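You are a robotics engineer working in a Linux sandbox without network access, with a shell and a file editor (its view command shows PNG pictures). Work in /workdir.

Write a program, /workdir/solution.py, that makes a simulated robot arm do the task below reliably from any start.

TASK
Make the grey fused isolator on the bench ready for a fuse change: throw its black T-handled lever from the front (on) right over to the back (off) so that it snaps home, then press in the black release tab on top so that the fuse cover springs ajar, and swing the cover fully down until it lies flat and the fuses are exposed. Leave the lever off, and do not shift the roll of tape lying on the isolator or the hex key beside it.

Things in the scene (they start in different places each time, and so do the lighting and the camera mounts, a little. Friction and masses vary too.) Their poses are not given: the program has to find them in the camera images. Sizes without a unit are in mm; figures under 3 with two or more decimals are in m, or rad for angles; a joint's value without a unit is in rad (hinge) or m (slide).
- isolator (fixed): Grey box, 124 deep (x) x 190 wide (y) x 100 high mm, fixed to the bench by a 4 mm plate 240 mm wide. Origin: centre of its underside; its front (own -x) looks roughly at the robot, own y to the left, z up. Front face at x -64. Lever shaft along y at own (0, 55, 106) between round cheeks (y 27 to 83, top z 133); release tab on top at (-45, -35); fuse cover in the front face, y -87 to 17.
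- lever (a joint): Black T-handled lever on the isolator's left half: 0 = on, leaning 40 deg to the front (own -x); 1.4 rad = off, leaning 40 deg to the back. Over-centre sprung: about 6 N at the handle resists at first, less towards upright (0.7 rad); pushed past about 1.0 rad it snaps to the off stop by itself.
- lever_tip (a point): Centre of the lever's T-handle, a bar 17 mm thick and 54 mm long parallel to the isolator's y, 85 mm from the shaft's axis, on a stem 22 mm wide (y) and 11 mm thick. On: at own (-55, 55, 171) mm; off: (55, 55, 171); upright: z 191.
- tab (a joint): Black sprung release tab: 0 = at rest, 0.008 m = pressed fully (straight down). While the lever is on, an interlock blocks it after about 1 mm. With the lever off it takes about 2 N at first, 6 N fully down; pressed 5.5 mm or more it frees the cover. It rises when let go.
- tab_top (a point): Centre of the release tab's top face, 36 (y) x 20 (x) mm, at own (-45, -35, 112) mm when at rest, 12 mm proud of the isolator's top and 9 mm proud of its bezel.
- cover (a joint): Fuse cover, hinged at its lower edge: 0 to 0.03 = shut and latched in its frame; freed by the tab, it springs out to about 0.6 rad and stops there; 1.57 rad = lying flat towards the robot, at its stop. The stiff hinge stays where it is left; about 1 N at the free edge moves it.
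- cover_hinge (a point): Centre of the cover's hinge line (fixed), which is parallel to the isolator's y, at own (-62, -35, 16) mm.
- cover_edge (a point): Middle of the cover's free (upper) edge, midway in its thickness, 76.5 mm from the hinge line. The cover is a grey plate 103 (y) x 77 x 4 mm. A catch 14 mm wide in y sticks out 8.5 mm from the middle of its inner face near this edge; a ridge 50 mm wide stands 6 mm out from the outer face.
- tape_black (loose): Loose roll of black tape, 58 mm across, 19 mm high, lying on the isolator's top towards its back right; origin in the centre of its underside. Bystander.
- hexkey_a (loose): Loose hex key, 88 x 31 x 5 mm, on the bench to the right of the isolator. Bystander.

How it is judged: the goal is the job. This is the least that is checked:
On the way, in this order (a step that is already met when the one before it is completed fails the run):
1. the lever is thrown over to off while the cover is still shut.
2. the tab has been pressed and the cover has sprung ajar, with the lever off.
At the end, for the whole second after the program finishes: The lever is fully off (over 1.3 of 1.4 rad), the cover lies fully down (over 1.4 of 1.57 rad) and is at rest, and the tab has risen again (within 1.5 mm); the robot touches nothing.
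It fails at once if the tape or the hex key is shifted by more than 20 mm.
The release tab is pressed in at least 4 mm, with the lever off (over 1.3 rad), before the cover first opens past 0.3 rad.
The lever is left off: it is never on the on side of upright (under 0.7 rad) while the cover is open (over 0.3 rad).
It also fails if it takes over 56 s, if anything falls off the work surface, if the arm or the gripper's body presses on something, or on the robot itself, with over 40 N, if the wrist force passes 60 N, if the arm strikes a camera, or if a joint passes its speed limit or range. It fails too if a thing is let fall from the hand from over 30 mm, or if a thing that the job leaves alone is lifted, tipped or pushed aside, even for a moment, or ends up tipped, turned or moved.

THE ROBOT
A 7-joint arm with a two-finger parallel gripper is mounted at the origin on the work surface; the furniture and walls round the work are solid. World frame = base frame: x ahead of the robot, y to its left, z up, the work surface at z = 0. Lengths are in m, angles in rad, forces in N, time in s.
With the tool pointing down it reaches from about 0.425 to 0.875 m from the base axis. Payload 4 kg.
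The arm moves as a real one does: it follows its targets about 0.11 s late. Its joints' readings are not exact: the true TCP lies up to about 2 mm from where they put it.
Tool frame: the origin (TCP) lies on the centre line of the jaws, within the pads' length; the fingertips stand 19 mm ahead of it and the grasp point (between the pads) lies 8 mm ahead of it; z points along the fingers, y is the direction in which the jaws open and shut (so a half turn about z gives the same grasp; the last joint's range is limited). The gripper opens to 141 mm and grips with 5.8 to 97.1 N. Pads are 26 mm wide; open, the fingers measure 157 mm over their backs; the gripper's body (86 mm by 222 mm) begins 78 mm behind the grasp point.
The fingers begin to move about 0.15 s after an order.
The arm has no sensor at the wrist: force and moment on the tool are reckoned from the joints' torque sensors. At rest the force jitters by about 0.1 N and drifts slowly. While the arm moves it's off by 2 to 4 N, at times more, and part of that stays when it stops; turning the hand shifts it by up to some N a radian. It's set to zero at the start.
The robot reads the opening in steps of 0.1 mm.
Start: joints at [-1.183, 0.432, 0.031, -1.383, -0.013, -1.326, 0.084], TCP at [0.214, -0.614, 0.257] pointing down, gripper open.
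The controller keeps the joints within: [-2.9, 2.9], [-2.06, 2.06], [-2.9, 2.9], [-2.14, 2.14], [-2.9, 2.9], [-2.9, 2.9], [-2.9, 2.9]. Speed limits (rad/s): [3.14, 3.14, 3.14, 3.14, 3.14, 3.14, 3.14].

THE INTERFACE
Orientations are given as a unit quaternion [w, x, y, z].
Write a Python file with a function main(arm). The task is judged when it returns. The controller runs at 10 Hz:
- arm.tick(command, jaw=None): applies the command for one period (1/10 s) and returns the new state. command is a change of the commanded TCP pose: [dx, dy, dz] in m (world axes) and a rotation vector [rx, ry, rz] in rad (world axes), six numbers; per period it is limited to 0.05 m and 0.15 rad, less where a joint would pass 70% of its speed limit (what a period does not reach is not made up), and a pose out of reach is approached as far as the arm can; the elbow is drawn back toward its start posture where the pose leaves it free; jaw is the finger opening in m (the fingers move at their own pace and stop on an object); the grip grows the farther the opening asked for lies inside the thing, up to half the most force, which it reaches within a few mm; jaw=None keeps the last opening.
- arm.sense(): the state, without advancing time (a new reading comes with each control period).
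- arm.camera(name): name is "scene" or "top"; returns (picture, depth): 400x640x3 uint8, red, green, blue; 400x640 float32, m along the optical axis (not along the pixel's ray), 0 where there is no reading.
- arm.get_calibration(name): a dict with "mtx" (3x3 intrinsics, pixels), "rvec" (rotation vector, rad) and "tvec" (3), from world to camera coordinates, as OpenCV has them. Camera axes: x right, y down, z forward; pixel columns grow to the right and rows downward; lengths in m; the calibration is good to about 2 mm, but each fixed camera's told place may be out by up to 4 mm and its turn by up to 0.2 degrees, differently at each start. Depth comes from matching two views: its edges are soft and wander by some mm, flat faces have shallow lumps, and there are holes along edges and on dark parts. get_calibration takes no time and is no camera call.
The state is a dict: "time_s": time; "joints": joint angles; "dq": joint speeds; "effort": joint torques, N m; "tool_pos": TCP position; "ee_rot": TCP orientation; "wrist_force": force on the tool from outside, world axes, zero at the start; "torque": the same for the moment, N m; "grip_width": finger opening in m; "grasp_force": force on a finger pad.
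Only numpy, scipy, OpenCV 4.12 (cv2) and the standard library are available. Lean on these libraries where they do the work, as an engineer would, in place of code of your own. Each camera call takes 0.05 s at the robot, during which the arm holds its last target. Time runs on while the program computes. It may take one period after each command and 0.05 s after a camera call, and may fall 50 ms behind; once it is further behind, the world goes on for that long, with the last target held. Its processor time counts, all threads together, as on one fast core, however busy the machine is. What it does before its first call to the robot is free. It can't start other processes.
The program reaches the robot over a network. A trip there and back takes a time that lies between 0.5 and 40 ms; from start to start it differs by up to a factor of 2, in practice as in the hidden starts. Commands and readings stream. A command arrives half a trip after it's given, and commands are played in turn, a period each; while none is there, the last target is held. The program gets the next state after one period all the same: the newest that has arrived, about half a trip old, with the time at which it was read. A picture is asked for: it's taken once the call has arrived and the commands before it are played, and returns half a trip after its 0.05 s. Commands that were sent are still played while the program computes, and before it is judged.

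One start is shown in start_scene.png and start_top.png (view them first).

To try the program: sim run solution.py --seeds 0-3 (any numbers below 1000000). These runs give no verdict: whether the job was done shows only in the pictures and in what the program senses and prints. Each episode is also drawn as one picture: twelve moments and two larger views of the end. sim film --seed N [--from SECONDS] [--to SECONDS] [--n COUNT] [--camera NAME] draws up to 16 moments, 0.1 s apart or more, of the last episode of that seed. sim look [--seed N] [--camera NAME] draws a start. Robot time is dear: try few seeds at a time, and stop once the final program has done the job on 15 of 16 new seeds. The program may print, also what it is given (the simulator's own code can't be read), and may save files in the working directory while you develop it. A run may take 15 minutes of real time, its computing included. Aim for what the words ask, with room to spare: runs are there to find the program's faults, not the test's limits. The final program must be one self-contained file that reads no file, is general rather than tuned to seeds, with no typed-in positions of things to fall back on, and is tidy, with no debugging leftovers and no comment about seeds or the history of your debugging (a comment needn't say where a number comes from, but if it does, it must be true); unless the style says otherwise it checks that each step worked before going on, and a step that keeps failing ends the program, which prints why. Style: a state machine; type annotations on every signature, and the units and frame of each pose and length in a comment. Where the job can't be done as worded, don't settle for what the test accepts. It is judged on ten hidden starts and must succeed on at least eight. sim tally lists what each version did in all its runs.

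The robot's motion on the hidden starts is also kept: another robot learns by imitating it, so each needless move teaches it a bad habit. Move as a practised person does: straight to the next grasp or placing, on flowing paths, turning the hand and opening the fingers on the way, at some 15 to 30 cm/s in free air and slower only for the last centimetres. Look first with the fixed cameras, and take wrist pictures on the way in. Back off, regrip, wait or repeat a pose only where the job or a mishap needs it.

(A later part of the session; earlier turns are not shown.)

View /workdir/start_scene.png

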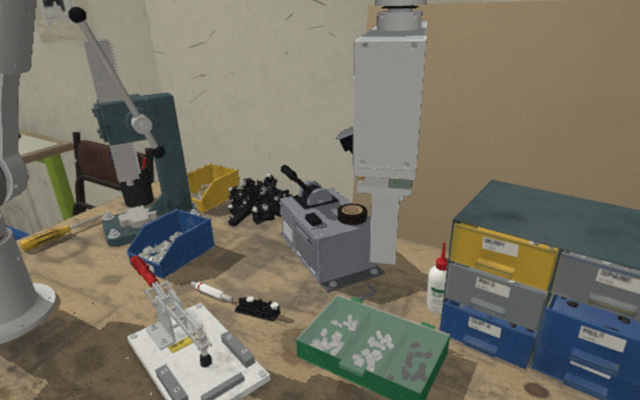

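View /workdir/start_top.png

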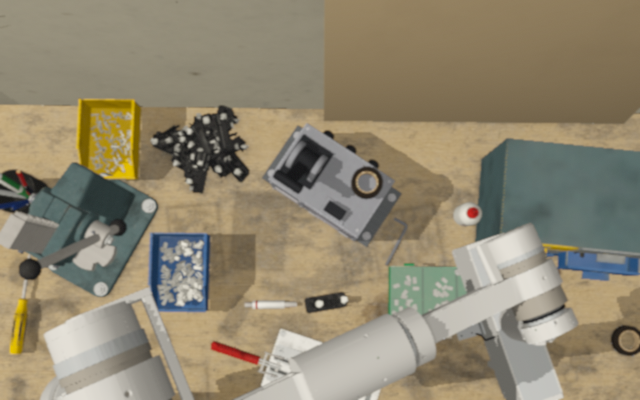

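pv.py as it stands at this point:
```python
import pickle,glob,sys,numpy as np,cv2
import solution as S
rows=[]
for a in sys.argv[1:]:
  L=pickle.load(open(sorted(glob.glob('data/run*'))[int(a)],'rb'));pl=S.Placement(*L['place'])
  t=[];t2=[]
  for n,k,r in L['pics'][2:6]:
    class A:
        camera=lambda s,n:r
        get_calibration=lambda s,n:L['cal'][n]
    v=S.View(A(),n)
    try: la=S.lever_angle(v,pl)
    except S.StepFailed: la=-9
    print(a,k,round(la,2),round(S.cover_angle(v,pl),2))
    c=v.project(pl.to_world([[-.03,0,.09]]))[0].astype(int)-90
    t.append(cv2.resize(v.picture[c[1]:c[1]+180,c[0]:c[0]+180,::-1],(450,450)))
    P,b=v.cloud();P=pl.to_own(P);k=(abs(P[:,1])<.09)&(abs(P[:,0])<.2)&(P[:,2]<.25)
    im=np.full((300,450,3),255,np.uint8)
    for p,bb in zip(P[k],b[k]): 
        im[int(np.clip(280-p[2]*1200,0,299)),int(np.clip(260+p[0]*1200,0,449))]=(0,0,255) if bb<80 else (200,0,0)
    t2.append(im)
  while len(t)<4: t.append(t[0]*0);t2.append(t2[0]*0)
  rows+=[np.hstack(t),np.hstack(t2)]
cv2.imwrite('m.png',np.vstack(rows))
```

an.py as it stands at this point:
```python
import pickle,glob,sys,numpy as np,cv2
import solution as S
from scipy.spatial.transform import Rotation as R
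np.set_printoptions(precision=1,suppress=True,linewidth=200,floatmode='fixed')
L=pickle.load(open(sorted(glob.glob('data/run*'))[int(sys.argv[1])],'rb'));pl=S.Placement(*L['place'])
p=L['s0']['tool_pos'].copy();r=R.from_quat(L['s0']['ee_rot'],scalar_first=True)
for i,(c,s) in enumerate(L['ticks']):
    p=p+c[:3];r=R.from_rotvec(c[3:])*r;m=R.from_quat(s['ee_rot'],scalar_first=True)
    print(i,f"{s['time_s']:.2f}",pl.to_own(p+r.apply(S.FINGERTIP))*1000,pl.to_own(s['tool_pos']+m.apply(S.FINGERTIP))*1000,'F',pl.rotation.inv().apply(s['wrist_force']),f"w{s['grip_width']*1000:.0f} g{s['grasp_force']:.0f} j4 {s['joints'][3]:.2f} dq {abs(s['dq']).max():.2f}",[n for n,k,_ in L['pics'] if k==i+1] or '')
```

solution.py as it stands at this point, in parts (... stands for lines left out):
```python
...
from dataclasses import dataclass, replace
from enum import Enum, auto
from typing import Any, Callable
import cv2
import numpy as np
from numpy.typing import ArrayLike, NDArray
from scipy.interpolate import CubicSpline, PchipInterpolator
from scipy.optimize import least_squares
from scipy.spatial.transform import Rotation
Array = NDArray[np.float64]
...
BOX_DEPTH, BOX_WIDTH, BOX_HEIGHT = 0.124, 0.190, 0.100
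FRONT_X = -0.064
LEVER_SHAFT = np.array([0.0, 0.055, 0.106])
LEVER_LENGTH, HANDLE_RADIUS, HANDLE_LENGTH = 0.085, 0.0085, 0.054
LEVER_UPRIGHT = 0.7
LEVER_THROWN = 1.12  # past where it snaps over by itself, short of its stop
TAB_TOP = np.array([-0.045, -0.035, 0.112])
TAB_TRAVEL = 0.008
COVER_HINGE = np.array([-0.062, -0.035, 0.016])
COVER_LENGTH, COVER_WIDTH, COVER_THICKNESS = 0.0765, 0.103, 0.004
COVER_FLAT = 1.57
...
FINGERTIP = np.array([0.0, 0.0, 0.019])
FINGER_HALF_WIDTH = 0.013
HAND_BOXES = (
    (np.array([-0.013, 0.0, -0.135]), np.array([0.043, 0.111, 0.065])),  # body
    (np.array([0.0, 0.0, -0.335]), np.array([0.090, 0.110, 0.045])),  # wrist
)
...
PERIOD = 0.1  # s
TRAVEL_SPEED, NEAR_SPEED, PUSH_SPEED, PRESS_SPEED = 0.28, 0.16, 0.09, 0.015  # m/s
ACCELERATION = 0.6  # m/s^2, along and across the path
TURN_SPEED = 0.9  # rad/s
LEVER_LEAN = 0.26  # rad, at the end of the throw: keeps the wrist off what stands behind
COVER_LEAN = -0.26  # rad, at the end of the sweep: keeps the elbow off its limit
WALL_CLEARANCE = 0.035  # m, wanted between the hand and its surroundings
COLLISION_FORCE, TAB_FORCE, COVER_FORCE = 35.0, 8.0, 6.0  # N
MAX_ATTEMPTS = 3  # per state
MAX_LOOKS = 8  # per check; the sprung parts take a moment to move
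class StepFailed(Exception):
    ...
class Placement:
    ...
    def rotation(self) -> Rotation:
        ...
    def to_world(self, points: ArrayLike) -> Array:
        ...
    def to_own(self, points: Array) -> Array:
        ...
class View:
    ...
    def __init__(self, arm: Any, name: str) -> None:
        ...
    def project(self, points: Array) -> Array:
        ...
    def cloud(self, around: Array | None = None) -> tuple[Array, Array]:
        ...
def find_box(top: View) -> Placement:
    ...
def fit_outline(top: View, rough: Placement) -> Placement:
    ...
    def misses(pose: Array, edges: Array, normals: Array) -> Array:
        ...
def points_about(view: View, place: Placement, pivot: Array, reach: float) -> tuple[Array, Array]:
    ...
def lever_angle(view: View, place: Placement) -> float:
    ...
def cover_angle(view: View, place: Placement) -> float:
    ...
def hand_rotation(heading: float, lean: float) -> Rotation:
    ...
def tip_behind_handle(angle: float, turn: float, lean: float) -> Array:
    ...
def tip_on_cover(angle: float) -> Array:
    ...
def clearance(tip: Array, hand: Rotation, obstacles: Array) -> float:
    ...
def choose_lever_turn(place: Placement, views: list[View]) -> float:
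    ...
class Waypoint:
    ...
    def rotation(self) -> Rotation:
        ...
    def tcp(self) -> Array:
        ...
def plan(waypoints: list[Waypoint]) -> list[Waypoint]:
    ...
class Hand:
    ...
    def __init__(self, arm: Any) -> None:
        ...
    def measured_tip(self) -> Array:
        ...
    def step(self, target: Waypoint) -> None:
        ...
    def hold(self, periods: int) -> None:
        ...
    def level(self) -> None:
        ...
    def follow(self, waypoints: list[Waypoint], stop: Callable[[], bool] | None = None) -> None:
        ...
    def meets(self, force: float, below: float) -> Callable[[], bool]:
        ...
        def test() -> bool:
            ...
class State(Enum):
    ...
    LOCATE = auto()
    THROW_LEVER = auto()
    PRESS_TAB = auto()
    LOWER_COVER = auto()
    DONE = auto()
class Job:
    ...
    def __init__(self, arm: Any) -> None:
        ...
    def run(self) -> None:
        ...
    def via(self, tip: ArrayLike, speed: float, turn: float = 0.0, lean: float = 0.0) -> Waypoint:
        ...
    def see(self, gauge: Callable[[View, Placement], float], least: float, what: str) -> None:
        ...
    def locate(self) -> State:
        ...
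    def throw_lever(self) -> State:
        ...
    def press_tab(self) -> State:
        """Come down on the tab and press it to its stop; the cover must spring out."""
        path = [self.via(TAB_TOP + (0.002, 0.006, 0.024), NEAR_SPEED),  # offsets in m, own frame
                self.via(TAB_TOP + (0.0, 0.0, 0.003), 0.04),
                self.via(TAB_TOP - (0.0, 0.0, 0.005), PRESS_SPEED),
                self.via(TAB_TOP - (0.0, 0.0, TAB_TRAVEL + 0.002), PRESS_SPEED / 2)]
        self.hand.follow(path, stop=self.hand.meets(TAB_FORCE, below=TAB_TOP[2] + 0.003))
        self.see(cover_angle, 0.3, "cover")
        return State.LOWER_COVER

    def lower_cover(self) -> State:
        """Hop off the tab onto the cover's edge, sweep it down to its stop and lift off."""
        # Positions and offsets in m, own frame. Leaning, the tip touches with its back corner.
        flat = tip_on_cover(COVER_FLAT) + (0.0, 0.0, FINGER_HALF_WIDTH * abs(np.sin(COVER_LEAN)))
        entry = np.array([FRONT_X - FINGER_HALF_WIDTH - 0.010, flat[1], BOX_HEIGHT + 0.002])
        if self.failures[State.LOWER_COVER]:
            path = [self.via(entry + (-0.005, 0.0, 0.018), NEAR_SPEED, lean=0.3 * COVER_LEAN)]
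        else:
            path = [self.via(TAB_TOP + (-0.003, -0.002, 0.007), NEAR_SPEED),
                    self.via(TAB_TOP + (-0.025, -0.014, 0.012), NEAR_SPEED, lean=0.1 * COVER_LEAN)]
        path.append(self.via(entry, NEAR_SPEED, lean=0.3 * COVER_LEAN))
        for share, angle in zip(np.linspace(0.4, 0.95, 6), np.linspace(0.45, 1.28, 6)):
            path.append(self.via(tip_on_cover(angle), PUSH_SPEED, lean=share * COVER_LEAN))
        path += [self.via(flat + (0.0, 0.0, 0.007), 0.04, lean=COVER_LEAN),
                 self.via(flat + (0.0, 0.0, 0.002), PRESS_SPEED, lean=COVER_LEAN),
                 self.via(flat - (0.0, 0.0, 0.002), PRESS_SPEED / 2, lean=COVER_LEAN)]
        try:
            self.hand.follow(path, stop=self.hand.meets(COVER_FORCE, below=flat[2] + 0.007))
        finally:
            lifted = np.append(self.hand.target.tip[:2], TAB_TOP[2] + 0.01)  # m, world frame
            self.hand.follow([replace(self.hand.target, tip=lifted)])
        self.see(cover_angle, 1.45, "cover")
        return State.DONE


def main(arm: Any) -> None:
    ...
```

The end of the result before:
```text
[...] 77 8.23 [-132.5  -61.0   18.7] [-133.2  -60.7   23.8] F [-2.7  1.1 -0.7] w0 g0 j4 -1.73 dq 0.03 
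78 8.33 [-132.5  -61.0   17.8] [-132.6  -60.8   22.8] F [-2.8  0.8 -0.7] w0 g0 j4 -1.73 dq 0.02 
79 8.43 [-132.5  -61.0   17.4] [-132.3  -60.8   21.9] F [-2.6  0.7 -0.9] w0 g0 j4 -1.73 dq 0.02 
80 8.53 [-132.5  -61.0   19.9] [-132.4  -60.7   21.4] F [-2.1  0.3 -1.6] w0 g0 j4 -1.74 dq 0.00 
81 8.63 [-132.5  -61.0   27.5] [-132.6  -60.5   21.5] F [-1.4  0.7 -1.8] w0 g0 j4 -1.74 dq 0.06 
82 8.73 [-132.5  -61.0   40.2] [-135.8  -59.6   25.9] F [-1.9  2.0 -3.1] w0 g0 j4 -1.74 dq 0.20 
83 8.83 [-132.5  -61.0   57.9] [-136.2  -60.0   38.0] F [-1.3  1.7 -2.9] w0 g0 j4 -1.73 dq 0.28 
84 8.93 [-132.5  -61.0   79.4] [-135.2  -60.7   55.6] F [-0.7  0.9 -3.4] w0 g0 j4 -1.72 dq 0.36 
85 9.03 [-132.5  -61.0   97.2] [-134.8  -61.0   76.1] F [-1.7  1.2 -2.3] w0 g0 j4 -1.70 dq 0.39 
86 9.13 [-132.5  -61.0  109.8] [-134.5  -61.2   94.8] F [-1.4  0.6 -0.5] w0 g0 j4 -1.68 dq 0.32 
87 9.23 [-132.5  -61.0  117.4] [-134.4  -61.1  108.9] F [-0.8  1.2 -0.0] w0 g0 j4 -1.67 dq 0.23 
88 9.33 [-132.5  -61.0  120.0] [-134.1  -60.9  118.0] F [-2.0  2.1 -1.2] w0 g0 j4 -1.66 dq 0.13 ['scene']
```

```bash
cd /workdir; sim film --seed 9 --from 3.9 --to 4.7 --n 9 --camera scene; python3 pv.py -1; python3 an.py -1 | sed -n '26,57p'
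```

View /workdir/pics/film_18_9.png

View /workdir/m.png

```text
picture: /workdir/pics/part_1_9.png
-1 37 1.15 0.0
-1 38 1.28 0.0
-1 56 nan 0.31
-1 89 nan 1.59
25 2.83 [-66.5  55.3 152.8] [-77.8  55.1 149.4] F [-6.3  2.6 -3.1] w0 g2 j4 -1.80 dq 0.07 
26 2.92 [-59.8  54.9 158.1] [-75.7  55.1 151.2] F [-10.5   4.2  -1.9] w0 g4 j4 -1.79 dq 0.08 
27 3.02 [-52.2  54.9 162.6] [-69.8  55.1 155.5] F [-9.9  4.5 -0.0] w0 g4 j4 -1.79 dq 0.13 
28 3.12 [-44.1  55.0 166.4] [-61.9  55.1 160.3] F [-9.7  4.5  0.3] w0 g4 j4 -1.78 dq 0.13 
29 3.23 [-35.9  55.0 169.6] [-53.2  55.1 164.7] F [-9.5  4.9  1.6] w0 g3 j4 -1.78 dq 0.18 
30 3.33 [-27.4  55.0 172.0] [-43.3  55.1 168.4] F [-6.6  2.9 -0.9] w0 g2 j4 -1.77 dq 0.21 
31 3.42 [-18.6  55.0 173.3] [-33.3  55.1 171.1] F [-3.5  2.0 -3.3] w0 g1 j4 -1.77 dq 0.24 
32 3.52 [ -9.8  55.0 173.0] [-23.5  54.7 173.6] F [-2.5  2.3 -2.5] w0 g1 j4 -1.77 dq 0.26 
33 3.62 [ -1.1  55.0 171.2] [-13.6  54.5 175.8] F [-2.8  2.6 -1.2] w0 g1 j4 -1.76 dq 0.27 
34 3.73 [  7.3  55.0 168.5] [ -3.4  54.5 177.6] F [-2.2  1.2 -0.5] w0 g0 j4 -1.76 dq 0.32 
35 3.83 [ 14.7  55.0 165.6] [  7.2  54.5 177.4] F [-0.8  1.1 -2.0] w0 g0 j4 -1.76 dq 0.32 
36 3.92 [ 17.4  55.0 164.5] [ 15.9  54.6 175.9] F [-0.2  1.0 -0.7] w0 g0 j4 -1.77 dq 0.22 ['scene']
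37 4.09 [ 17.4  55.0 164.5] [ 18.0  54.9 171.1] F [-1.4  3.0 -0.8] w0 g0 j4 -1.77 dq 0.03 ['scene']
38 4.26 [ 15.4  52.4 164.5] [ 17.1  55.0 169.2] F [-1.4  2.6 -0.4] w0 g0 j4 -1.77 dq 0.03 
39 4.36 [  9.5  44.8 164.5] [ 12.9  53.7 166.6] F [-2.3  3.0 -1.1] w0 g0 j4 -1.77 dq 0.29 
40 4.46 [ -0.3  32.3 164.2] [  7.7  48.3 166.2] F [-1.7  2.9 -0.9] w0 g0 j4 -1.75 dq 0.51 
41 4.56 [-13.3  15.4 162.6] [ -0.7  37.2 165.9] F [-0.8  2.7  0.7] w0 g0 j4 -1.72 dq 0.67 
42 4.66 [-26.3  -2.2 158.0] [-12.2  21.8 164.5] F [-1.2  1.4  0.1] w0 g0 j4 -1.69 dq 0.64 
43 4.76 [-35.6 -15.8 150.3] [-24.5   4.7 160.5] F [0.0 1.1 0.2] w0 g0 j4 -1.67 dq 0.41 
44 4.86 [-41.4 -25.6 139.7] [-35.2 -12.2 153.7] F [-1.0  2.1 -0.5] w0 g0 j4 -1.66 dq 0.23 
45 4.96 [-44.2 -31.9 127.3] [-42.3 -27.4 145.3] F [-2.2  0.2  0.8] w0 g0 j4 -1.66 dq 0.16 
46 5.06 [-44.9 -34.5 117.4] [-44.7 -33.9 134.7] F [-2.3  0.2 -1.0] w0 g0 j4 -1.67 dq 0.21 
47 5.16 [-45.0 -35.1 112.1] [-44.6 -33.0 123.8] F [-1.6  1.1 -2.1] w0 g0 j4 -1.68 dq 0.20 
48 5.26 [-45.0 -35.1 108.9] [-44.3 -32.0 117.2] F [-1.9  1.6 -1.0] w0 g0 j4 -1.69 dq 0.10 
49 5.36 [-45.0 -35.1 106.5] [-44.7 -31.9 113.3] F [-1.2  1.7 -0.7] w0 g0 j4 -1.69 dq 0.07 
50 5.46 [-45.0 -35.0 104.8] [-45.1 -33.2 111.0] F [-0.6  2.3  1.8] w0 g1 j4 -1.69 dq 0.03 
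51 5.56 [-45.0 -35.0 103.4] [-45.2 -33.2 109.3] F [-0.7  3.0  2.4] w0 g2 j4 -1.69 dq 0.04 
52 5.66 [-45.0 -35.0 102.3] [-45.2 -33.4 107.8] F [-0.7  3.7  3.6] w0 g2 j4 -1.70 dq 0.03 
53 5.76 [-45.0 -35.0 101.2] [-45.3 -33.7 106.6] F [-0.0  4.4  3.7] w0 g2 j4 -1.70 dq 0.03 
54 5.86 [-45.0 -35.0 100.4] [-45.4 -34.2 105.3] F [-0.6  4.0  3.6] w0 g2 j4 -1.70 dq 0.02 
55 5.96 [-45.0 -35.0 100.0] [-45.4 -34.2 104.3] F [-0.6  4.5  3.7] w0 g2 j4 -1.70 dq 0.02 ['scene']
56 6.13 [-45.1 -35.1 103.1] [-45.5 -34.3 103.8] F [-0.7  5.2  5.5] w0 g3 j4 -1.70 dq 0.01
```

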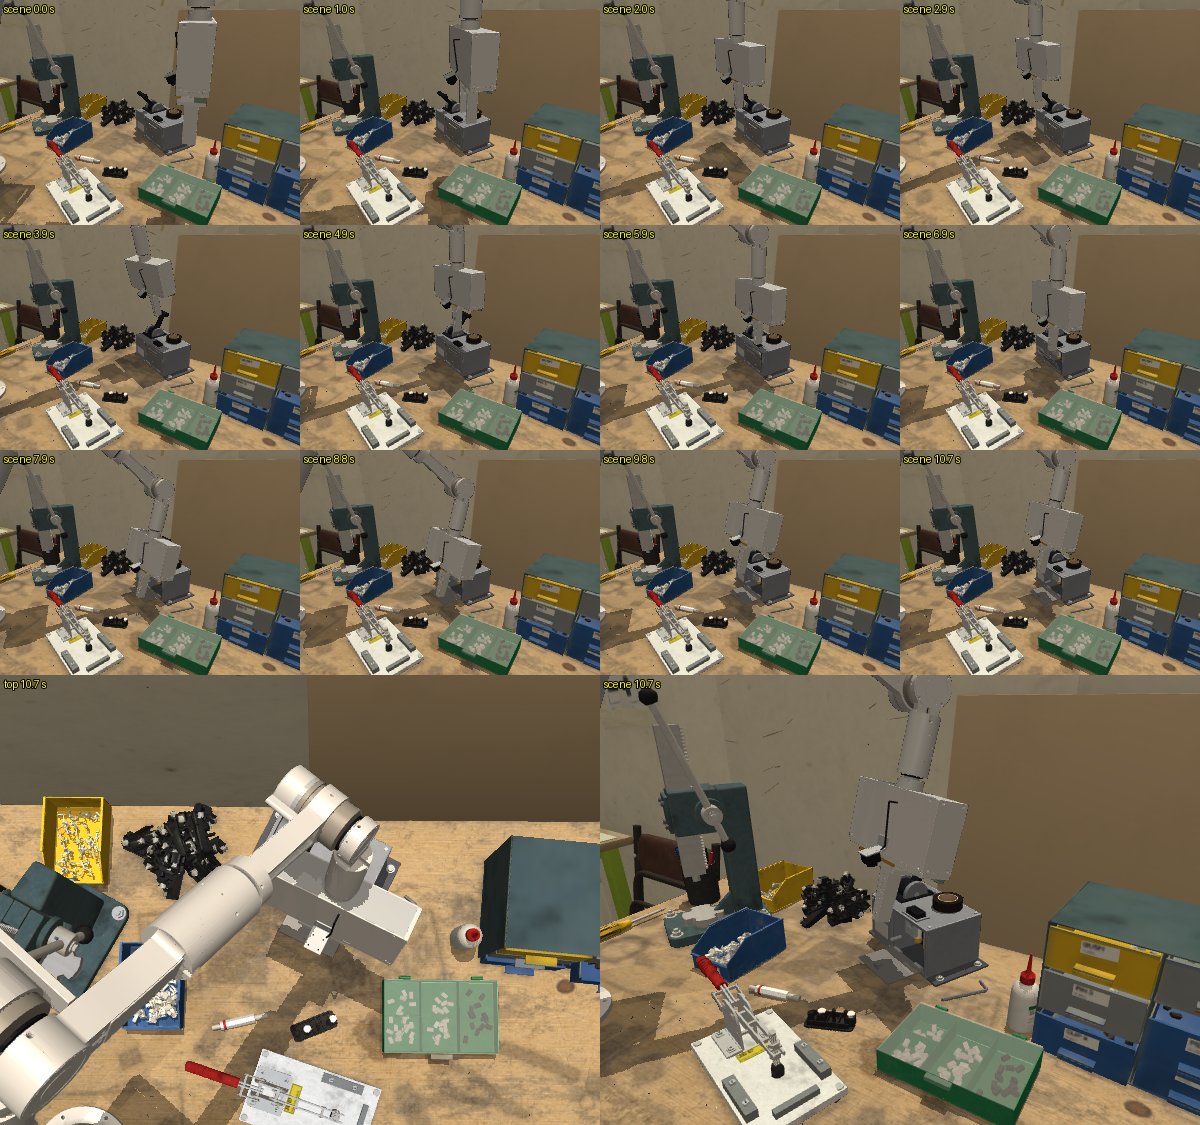

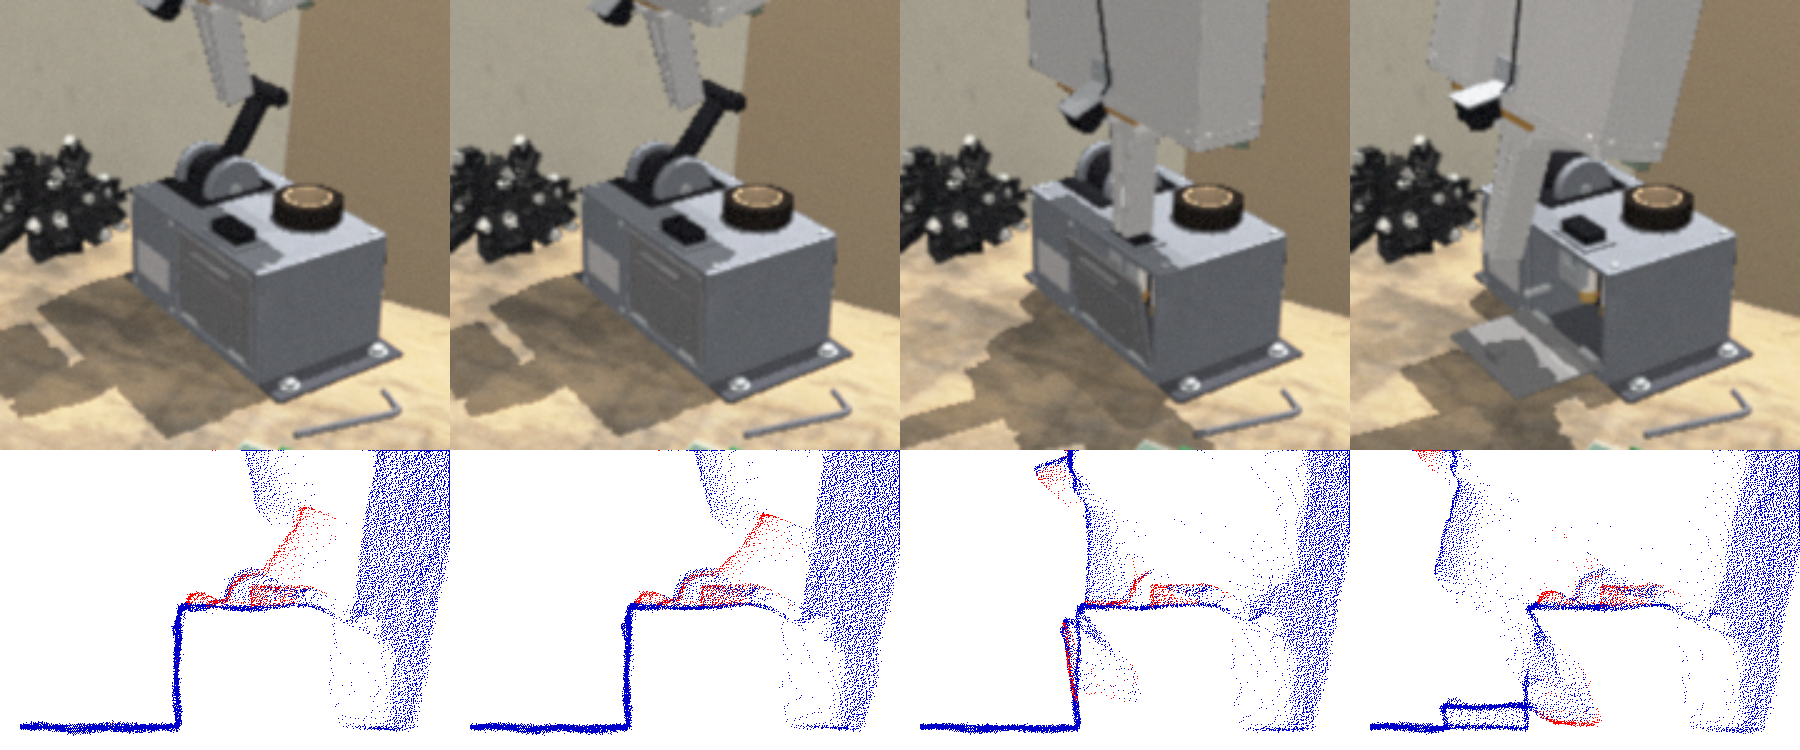

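```bash
cd /workdir; sed -i 's/TAB_TRAVEL + 0.002/TAB_TRAVEL + 0.003/; s/flat - (0.0, 0.0, 0.002)/flat - (0.0, 0.0, 0.004)/' solution.py; sim run solution.py --seeds 100-103; sim run solution.py --seeds 104-107
cat > ends.py <<'E'
import sys,glob,cv2,numpy as np
t=[]
for s in range(int(sys.argv[1]),int(sys.argv[2])+1):
    im=cv2.imread(glob.glob(f'pics/film_*_{s}.png')[0])
    a=cv2.resize(im[70:180,105:215],(300,300),interpolation=cv2.INTER_CUBIC)
    b=cv2.resize(im[815:1035,810:1030],(300,300),interpolation=cv2.INTER_CUBIC)
    c=cv2.resize(im[760:1000,190:430],(300,300),interpolation=cv2.INTER_CUBIC)
    cv2.putText(a,str(s),(5,20),0,.7,(0,255,255),2);t.append(np.hstack([a,b,c]))
cv2.imwrite('m.png',np.vstack([np.hstack(t[i:i+2]) for i in range(0,len(t),2)]))
E
python3 ends.py 100 107
```

View /workdir/m.png

```text
seed 100: ran (11.22 s, 0.08 s of it while the program computed)
  peaks (forces smoothed over 0.04 s; joint_speed as a share of its limit): {'wrist_N': 16.48, 'joint_speed': 0.2}
  printed:
    Done: the lever is off and the cover lies flat.
seed 101: ran (11.04 s, 0.1 s of it while the program computed)
  peaks (forces smoothed over 0.04 s; joint_speed as a share of its limit): {'wrist_N': 13.49, 'joint_speed': 0.23}
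  printed:
    Done: the lever is off and the cover lies flat.
seed 102: ran (10.87 s, 0.08 s of it while the program computed)
  peaks (forces smoothed over 0.04 s; joint_speed as a share of its limit): {'wrist_N': 20.84, 'joint_speed': 0.21}
  printed:
    Done: the lever is off and the cover lies flat.
seed 103: ran (11.02 s, 0.08 s of it while the program computed)
  peaks (forces smoothed over 0.04 s; joint_speed as a share of its limit): {'wrist_N': 14.37, 'joint_speed': 0.23}
  printed:
    Done: the lever is off and the cover lies flat.
seed 100 drawn, picture: /workdir/pics/film_22_100.png
seed 101 drawn, picture: /workdir/pics/film_22_101.png
seed 102 drawn, picture: /workdir/pics/film_22_102.png
seed 103 drawn, picture: /workdir/pics/film_22_103.png
4 run
seed 104: ran (11.51 s, 0.09 s of it while the program computed)
  peaks (forces smoothed over 0.04 s; joint_speed as a share of its limit): {'wrist_N': 17.88, 'joint_speed': 0.2}
  printed:
    Done: the lever is off and the cover lies flat.
seed 105: ran (11.28 s, 0.08 s of it while the program computed)
  peaks (forces smoothed over 0.04 s; joint_speed as a share of its limit): {'wrist_N': 22.35, 'joint_speed': 0.21}
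  printed:
    Done: the lever is off and the cover lies flat.
seed 106: ran (11.22 s, 0.08 s of it while the program computed)
  peaks (forces smoothed over 0.04 s; joint_speed as a share of its limit): {'wrist_N': 13.15, 'joint_speed': 0.2}
  printed:
    Done: the lever is off and the cover lies flat.
seed 107: ran (10.88 s, 0.07 s of it while the program computed)
  peaks (forces smoothed over 0.04 s; joint_speed as a share of its limit): {'wrist_N': 14.21, 'joint_speed': 0.23}
  printed:
    Done: the lever is off and the cover lies flat.
seed 104 drawn, picture: /workdir/pics/film_26_104.png
seed 105 drawn, picture: /workdir/pics/film_26_105.png
seed 106 drawn, picture: /workdir/pics/film_26_106.png
seed 107 drawn, picture: /workdir/pics/film_26_107.png
4 run
```

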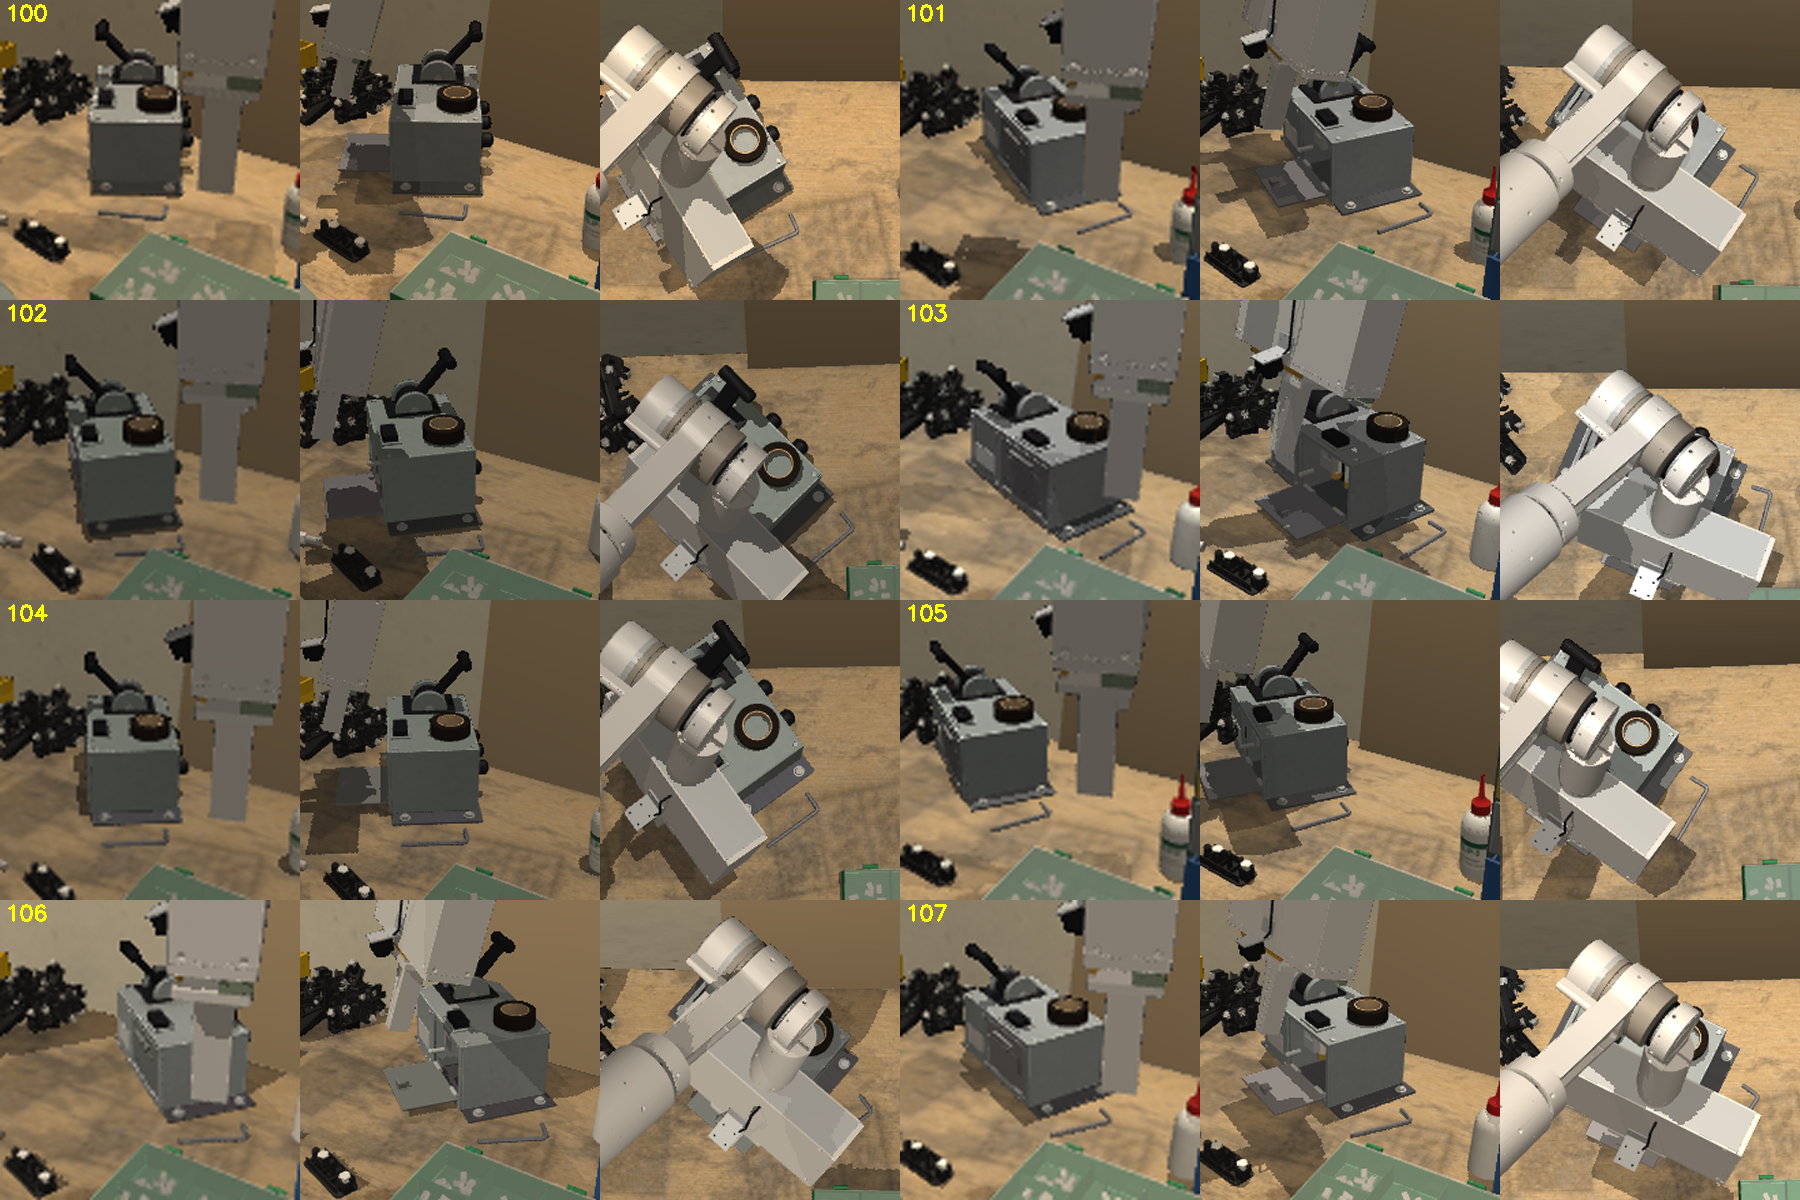

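```bash
cd /workdir; sim run solution.py --seeds 108-111 | grep -v drawn; sim run solution.py --seeds 112-115| grep -v drawn; python3 ends.py 108 115; sim tally
```

View /workdir/m.png

```text
seed 108: ran (10.9 s, 0.07 s of it while the program computed)
  peaks (forces smoothed over 0.04 s; joint_speed as a share of its limit): {'wrist_N': 18.1, 'joint_speed': 0.21}
  printed:
    Done: the lever is off and the cover lies flat.
seed 109: ran (10.78 s, 0.06 s of it while the program computed)
  peaks (forces smoothed over 0.04 s; joint_speed as a share of its limit): {'wrist_N': 20.76, 'joint_speed': 0.21}
  printed:
    Done: the lever is off and the cover lies flat.
seed 110: ran (11.35 s, 0.07 s of it while the program computed)
  peaks (forces smoothed over 0.04 s; joint_speed as a share of its limit): {'wrist_N': 17.07, 'joint_speed': 0.22}
  printed:
    Done: the lever is off and the cover lies flat.
seed 111: ran (10.87 s, 0.09 s of it while the program computed)
  peaks (forces smoothed over 0.04 s; joint_speed as a share of its limit): {'wrist_N': 12.81, 'joint_speed': 0.23}
  printed:
    Done: the lever is off and the cover lies flat.
4 run
seed 112: ran (11.24 s, 0.08 s of it while the program computed)
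  peaks (forces smoothed over 0.04 s; joint_speed as a share of its limit): {'wrist_N': 18.81, 'joint_speed': 0.23}
  printed:
    Done: the lever is off and the cover lies flat.
seed 113: ran (11.02 s, 0.09 s of it while the program computed)
  peaks (forces smoothed over 0.04 s; joint_speed as a share of its limit): {'wrist_N': 17.3, 'joint_speed': 0.21}
  printed:
    Done: the lever is off and the cover lies flat.
seed 114: ran (11.14 s, 0.06 s of it while the program computed)
  peaks (forces smoothed over 0.04 s; joint_speed as a share of its limit): {'wrist_N': 22.07, 'joint_speed': 0.22}
  printed:
    Done: the lever is off and the cover lies flat.
seed 115: ran (11.09 s, 0.08 s of it while the program computed)
  peaks (forces smoothed over 0.04 s; joint_speed as a share of its limit): {'wrist_N': 15.59, 'joint_speed': 0.23}
  printed:
    Done: the lever is off and the cover lies flat.
4 run
version 1, cap.py: 6 runs, on seeds 0-5; peak wrist force 0 N, highest fall 0 mm, largest shift of a thing to be left alone 0 mm
version 2, dev.py: 1 runs, on seeds 0; peak wrist force 14 N, highest fall 0 mm, largest shift of a thing to be left alone 0 mm
version 3, dev.py: 2 runs, on seeds 1,4; peak wrist force 22 N, highest fall 0 mm, largest shift of a thing to be left alone 0 mm
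version 4, dev.py: 4 runs, on seeds 5-8; peak wrist force 18 N, highest fall 0 mm, largest shift of a thing to be left alone 0 mm
version 5, dev.py: 1 runs, on seeds 4; peak wrist force 13 N, highest fall 0 mm, largest shift of a thing to be left alone 0 mm
version 6, dev.py: 4 runs, on seeds 7-10; peak wrist force 18 N, highest fall 0 mm, largest shift of a thing to be left alone 0 mm
version 7, solution.py as it stands: 16 runs, on seeds 100-115; peak wrist force 22 N, highest fall 0 mm, largest shift of a thing to be left alone 0 mm
```

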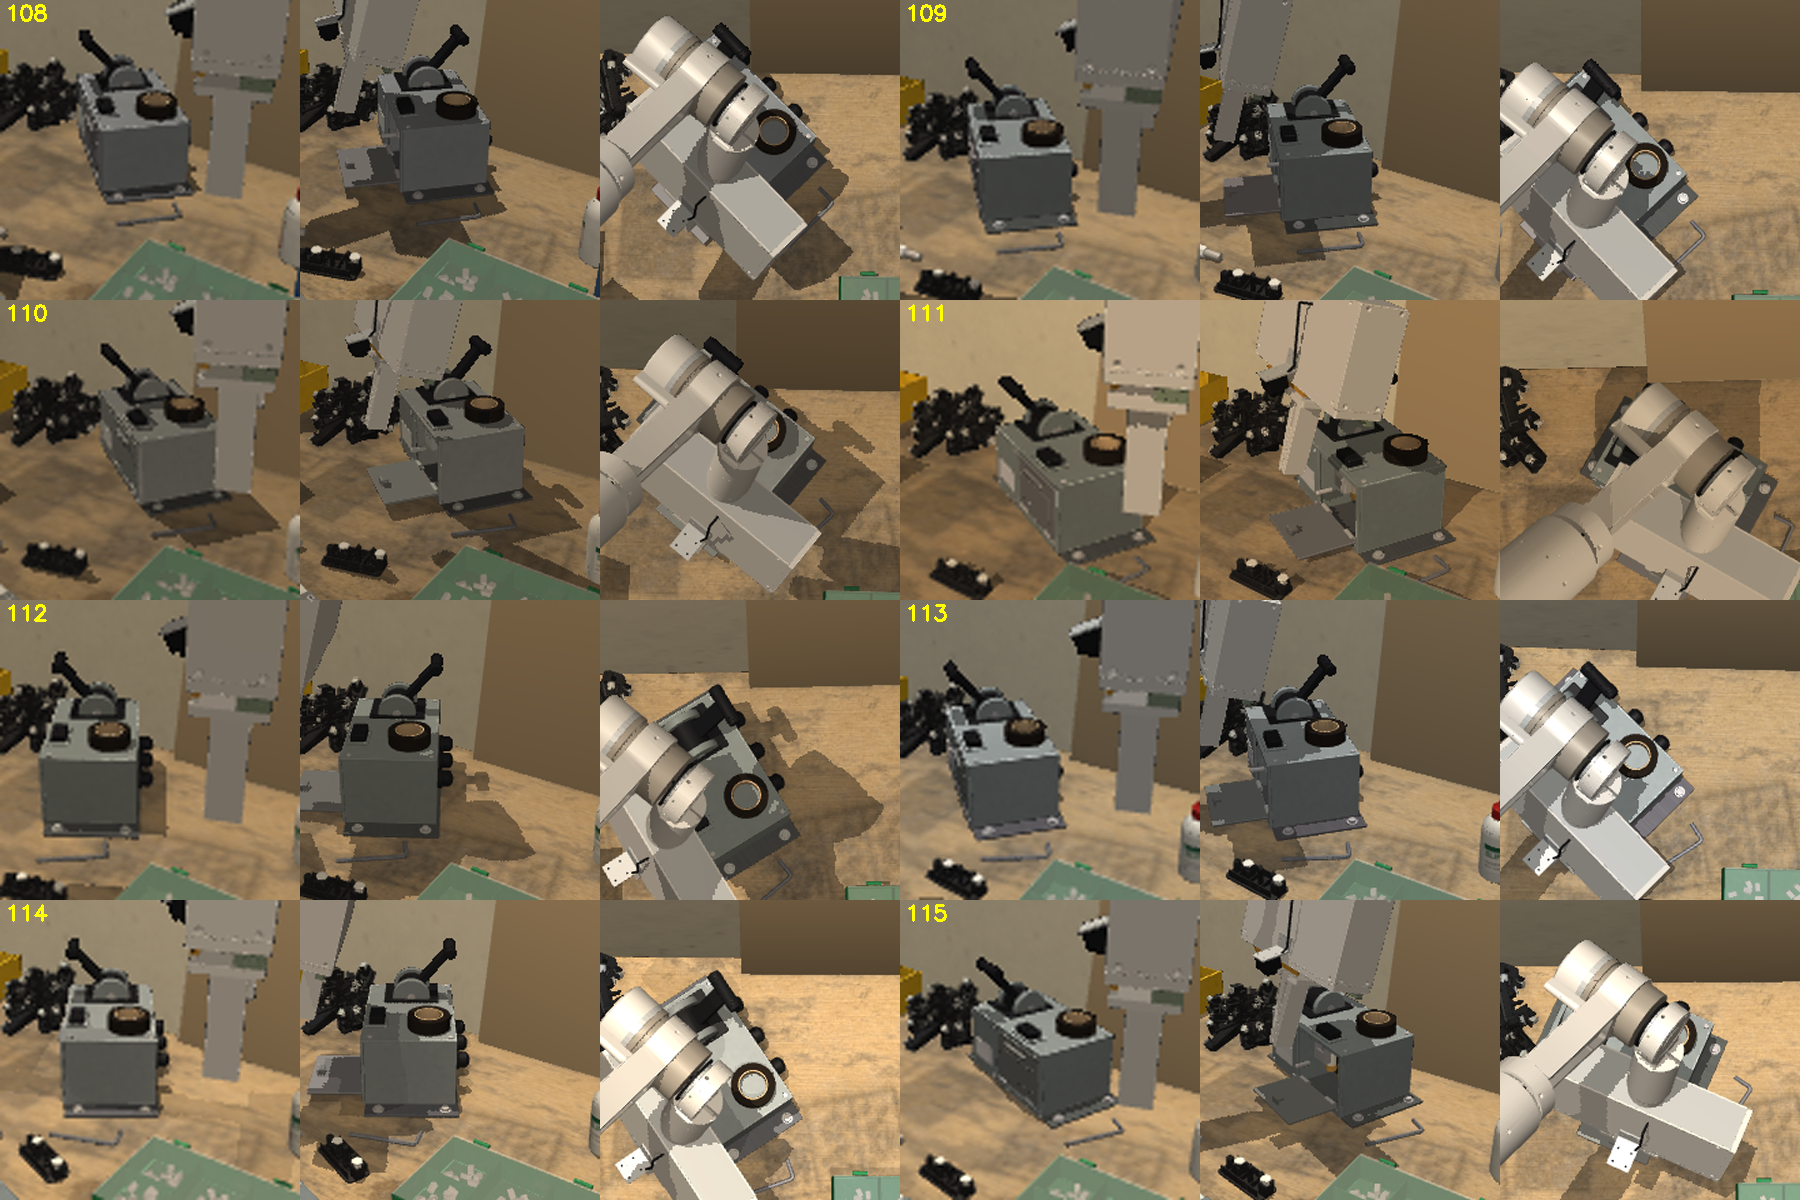

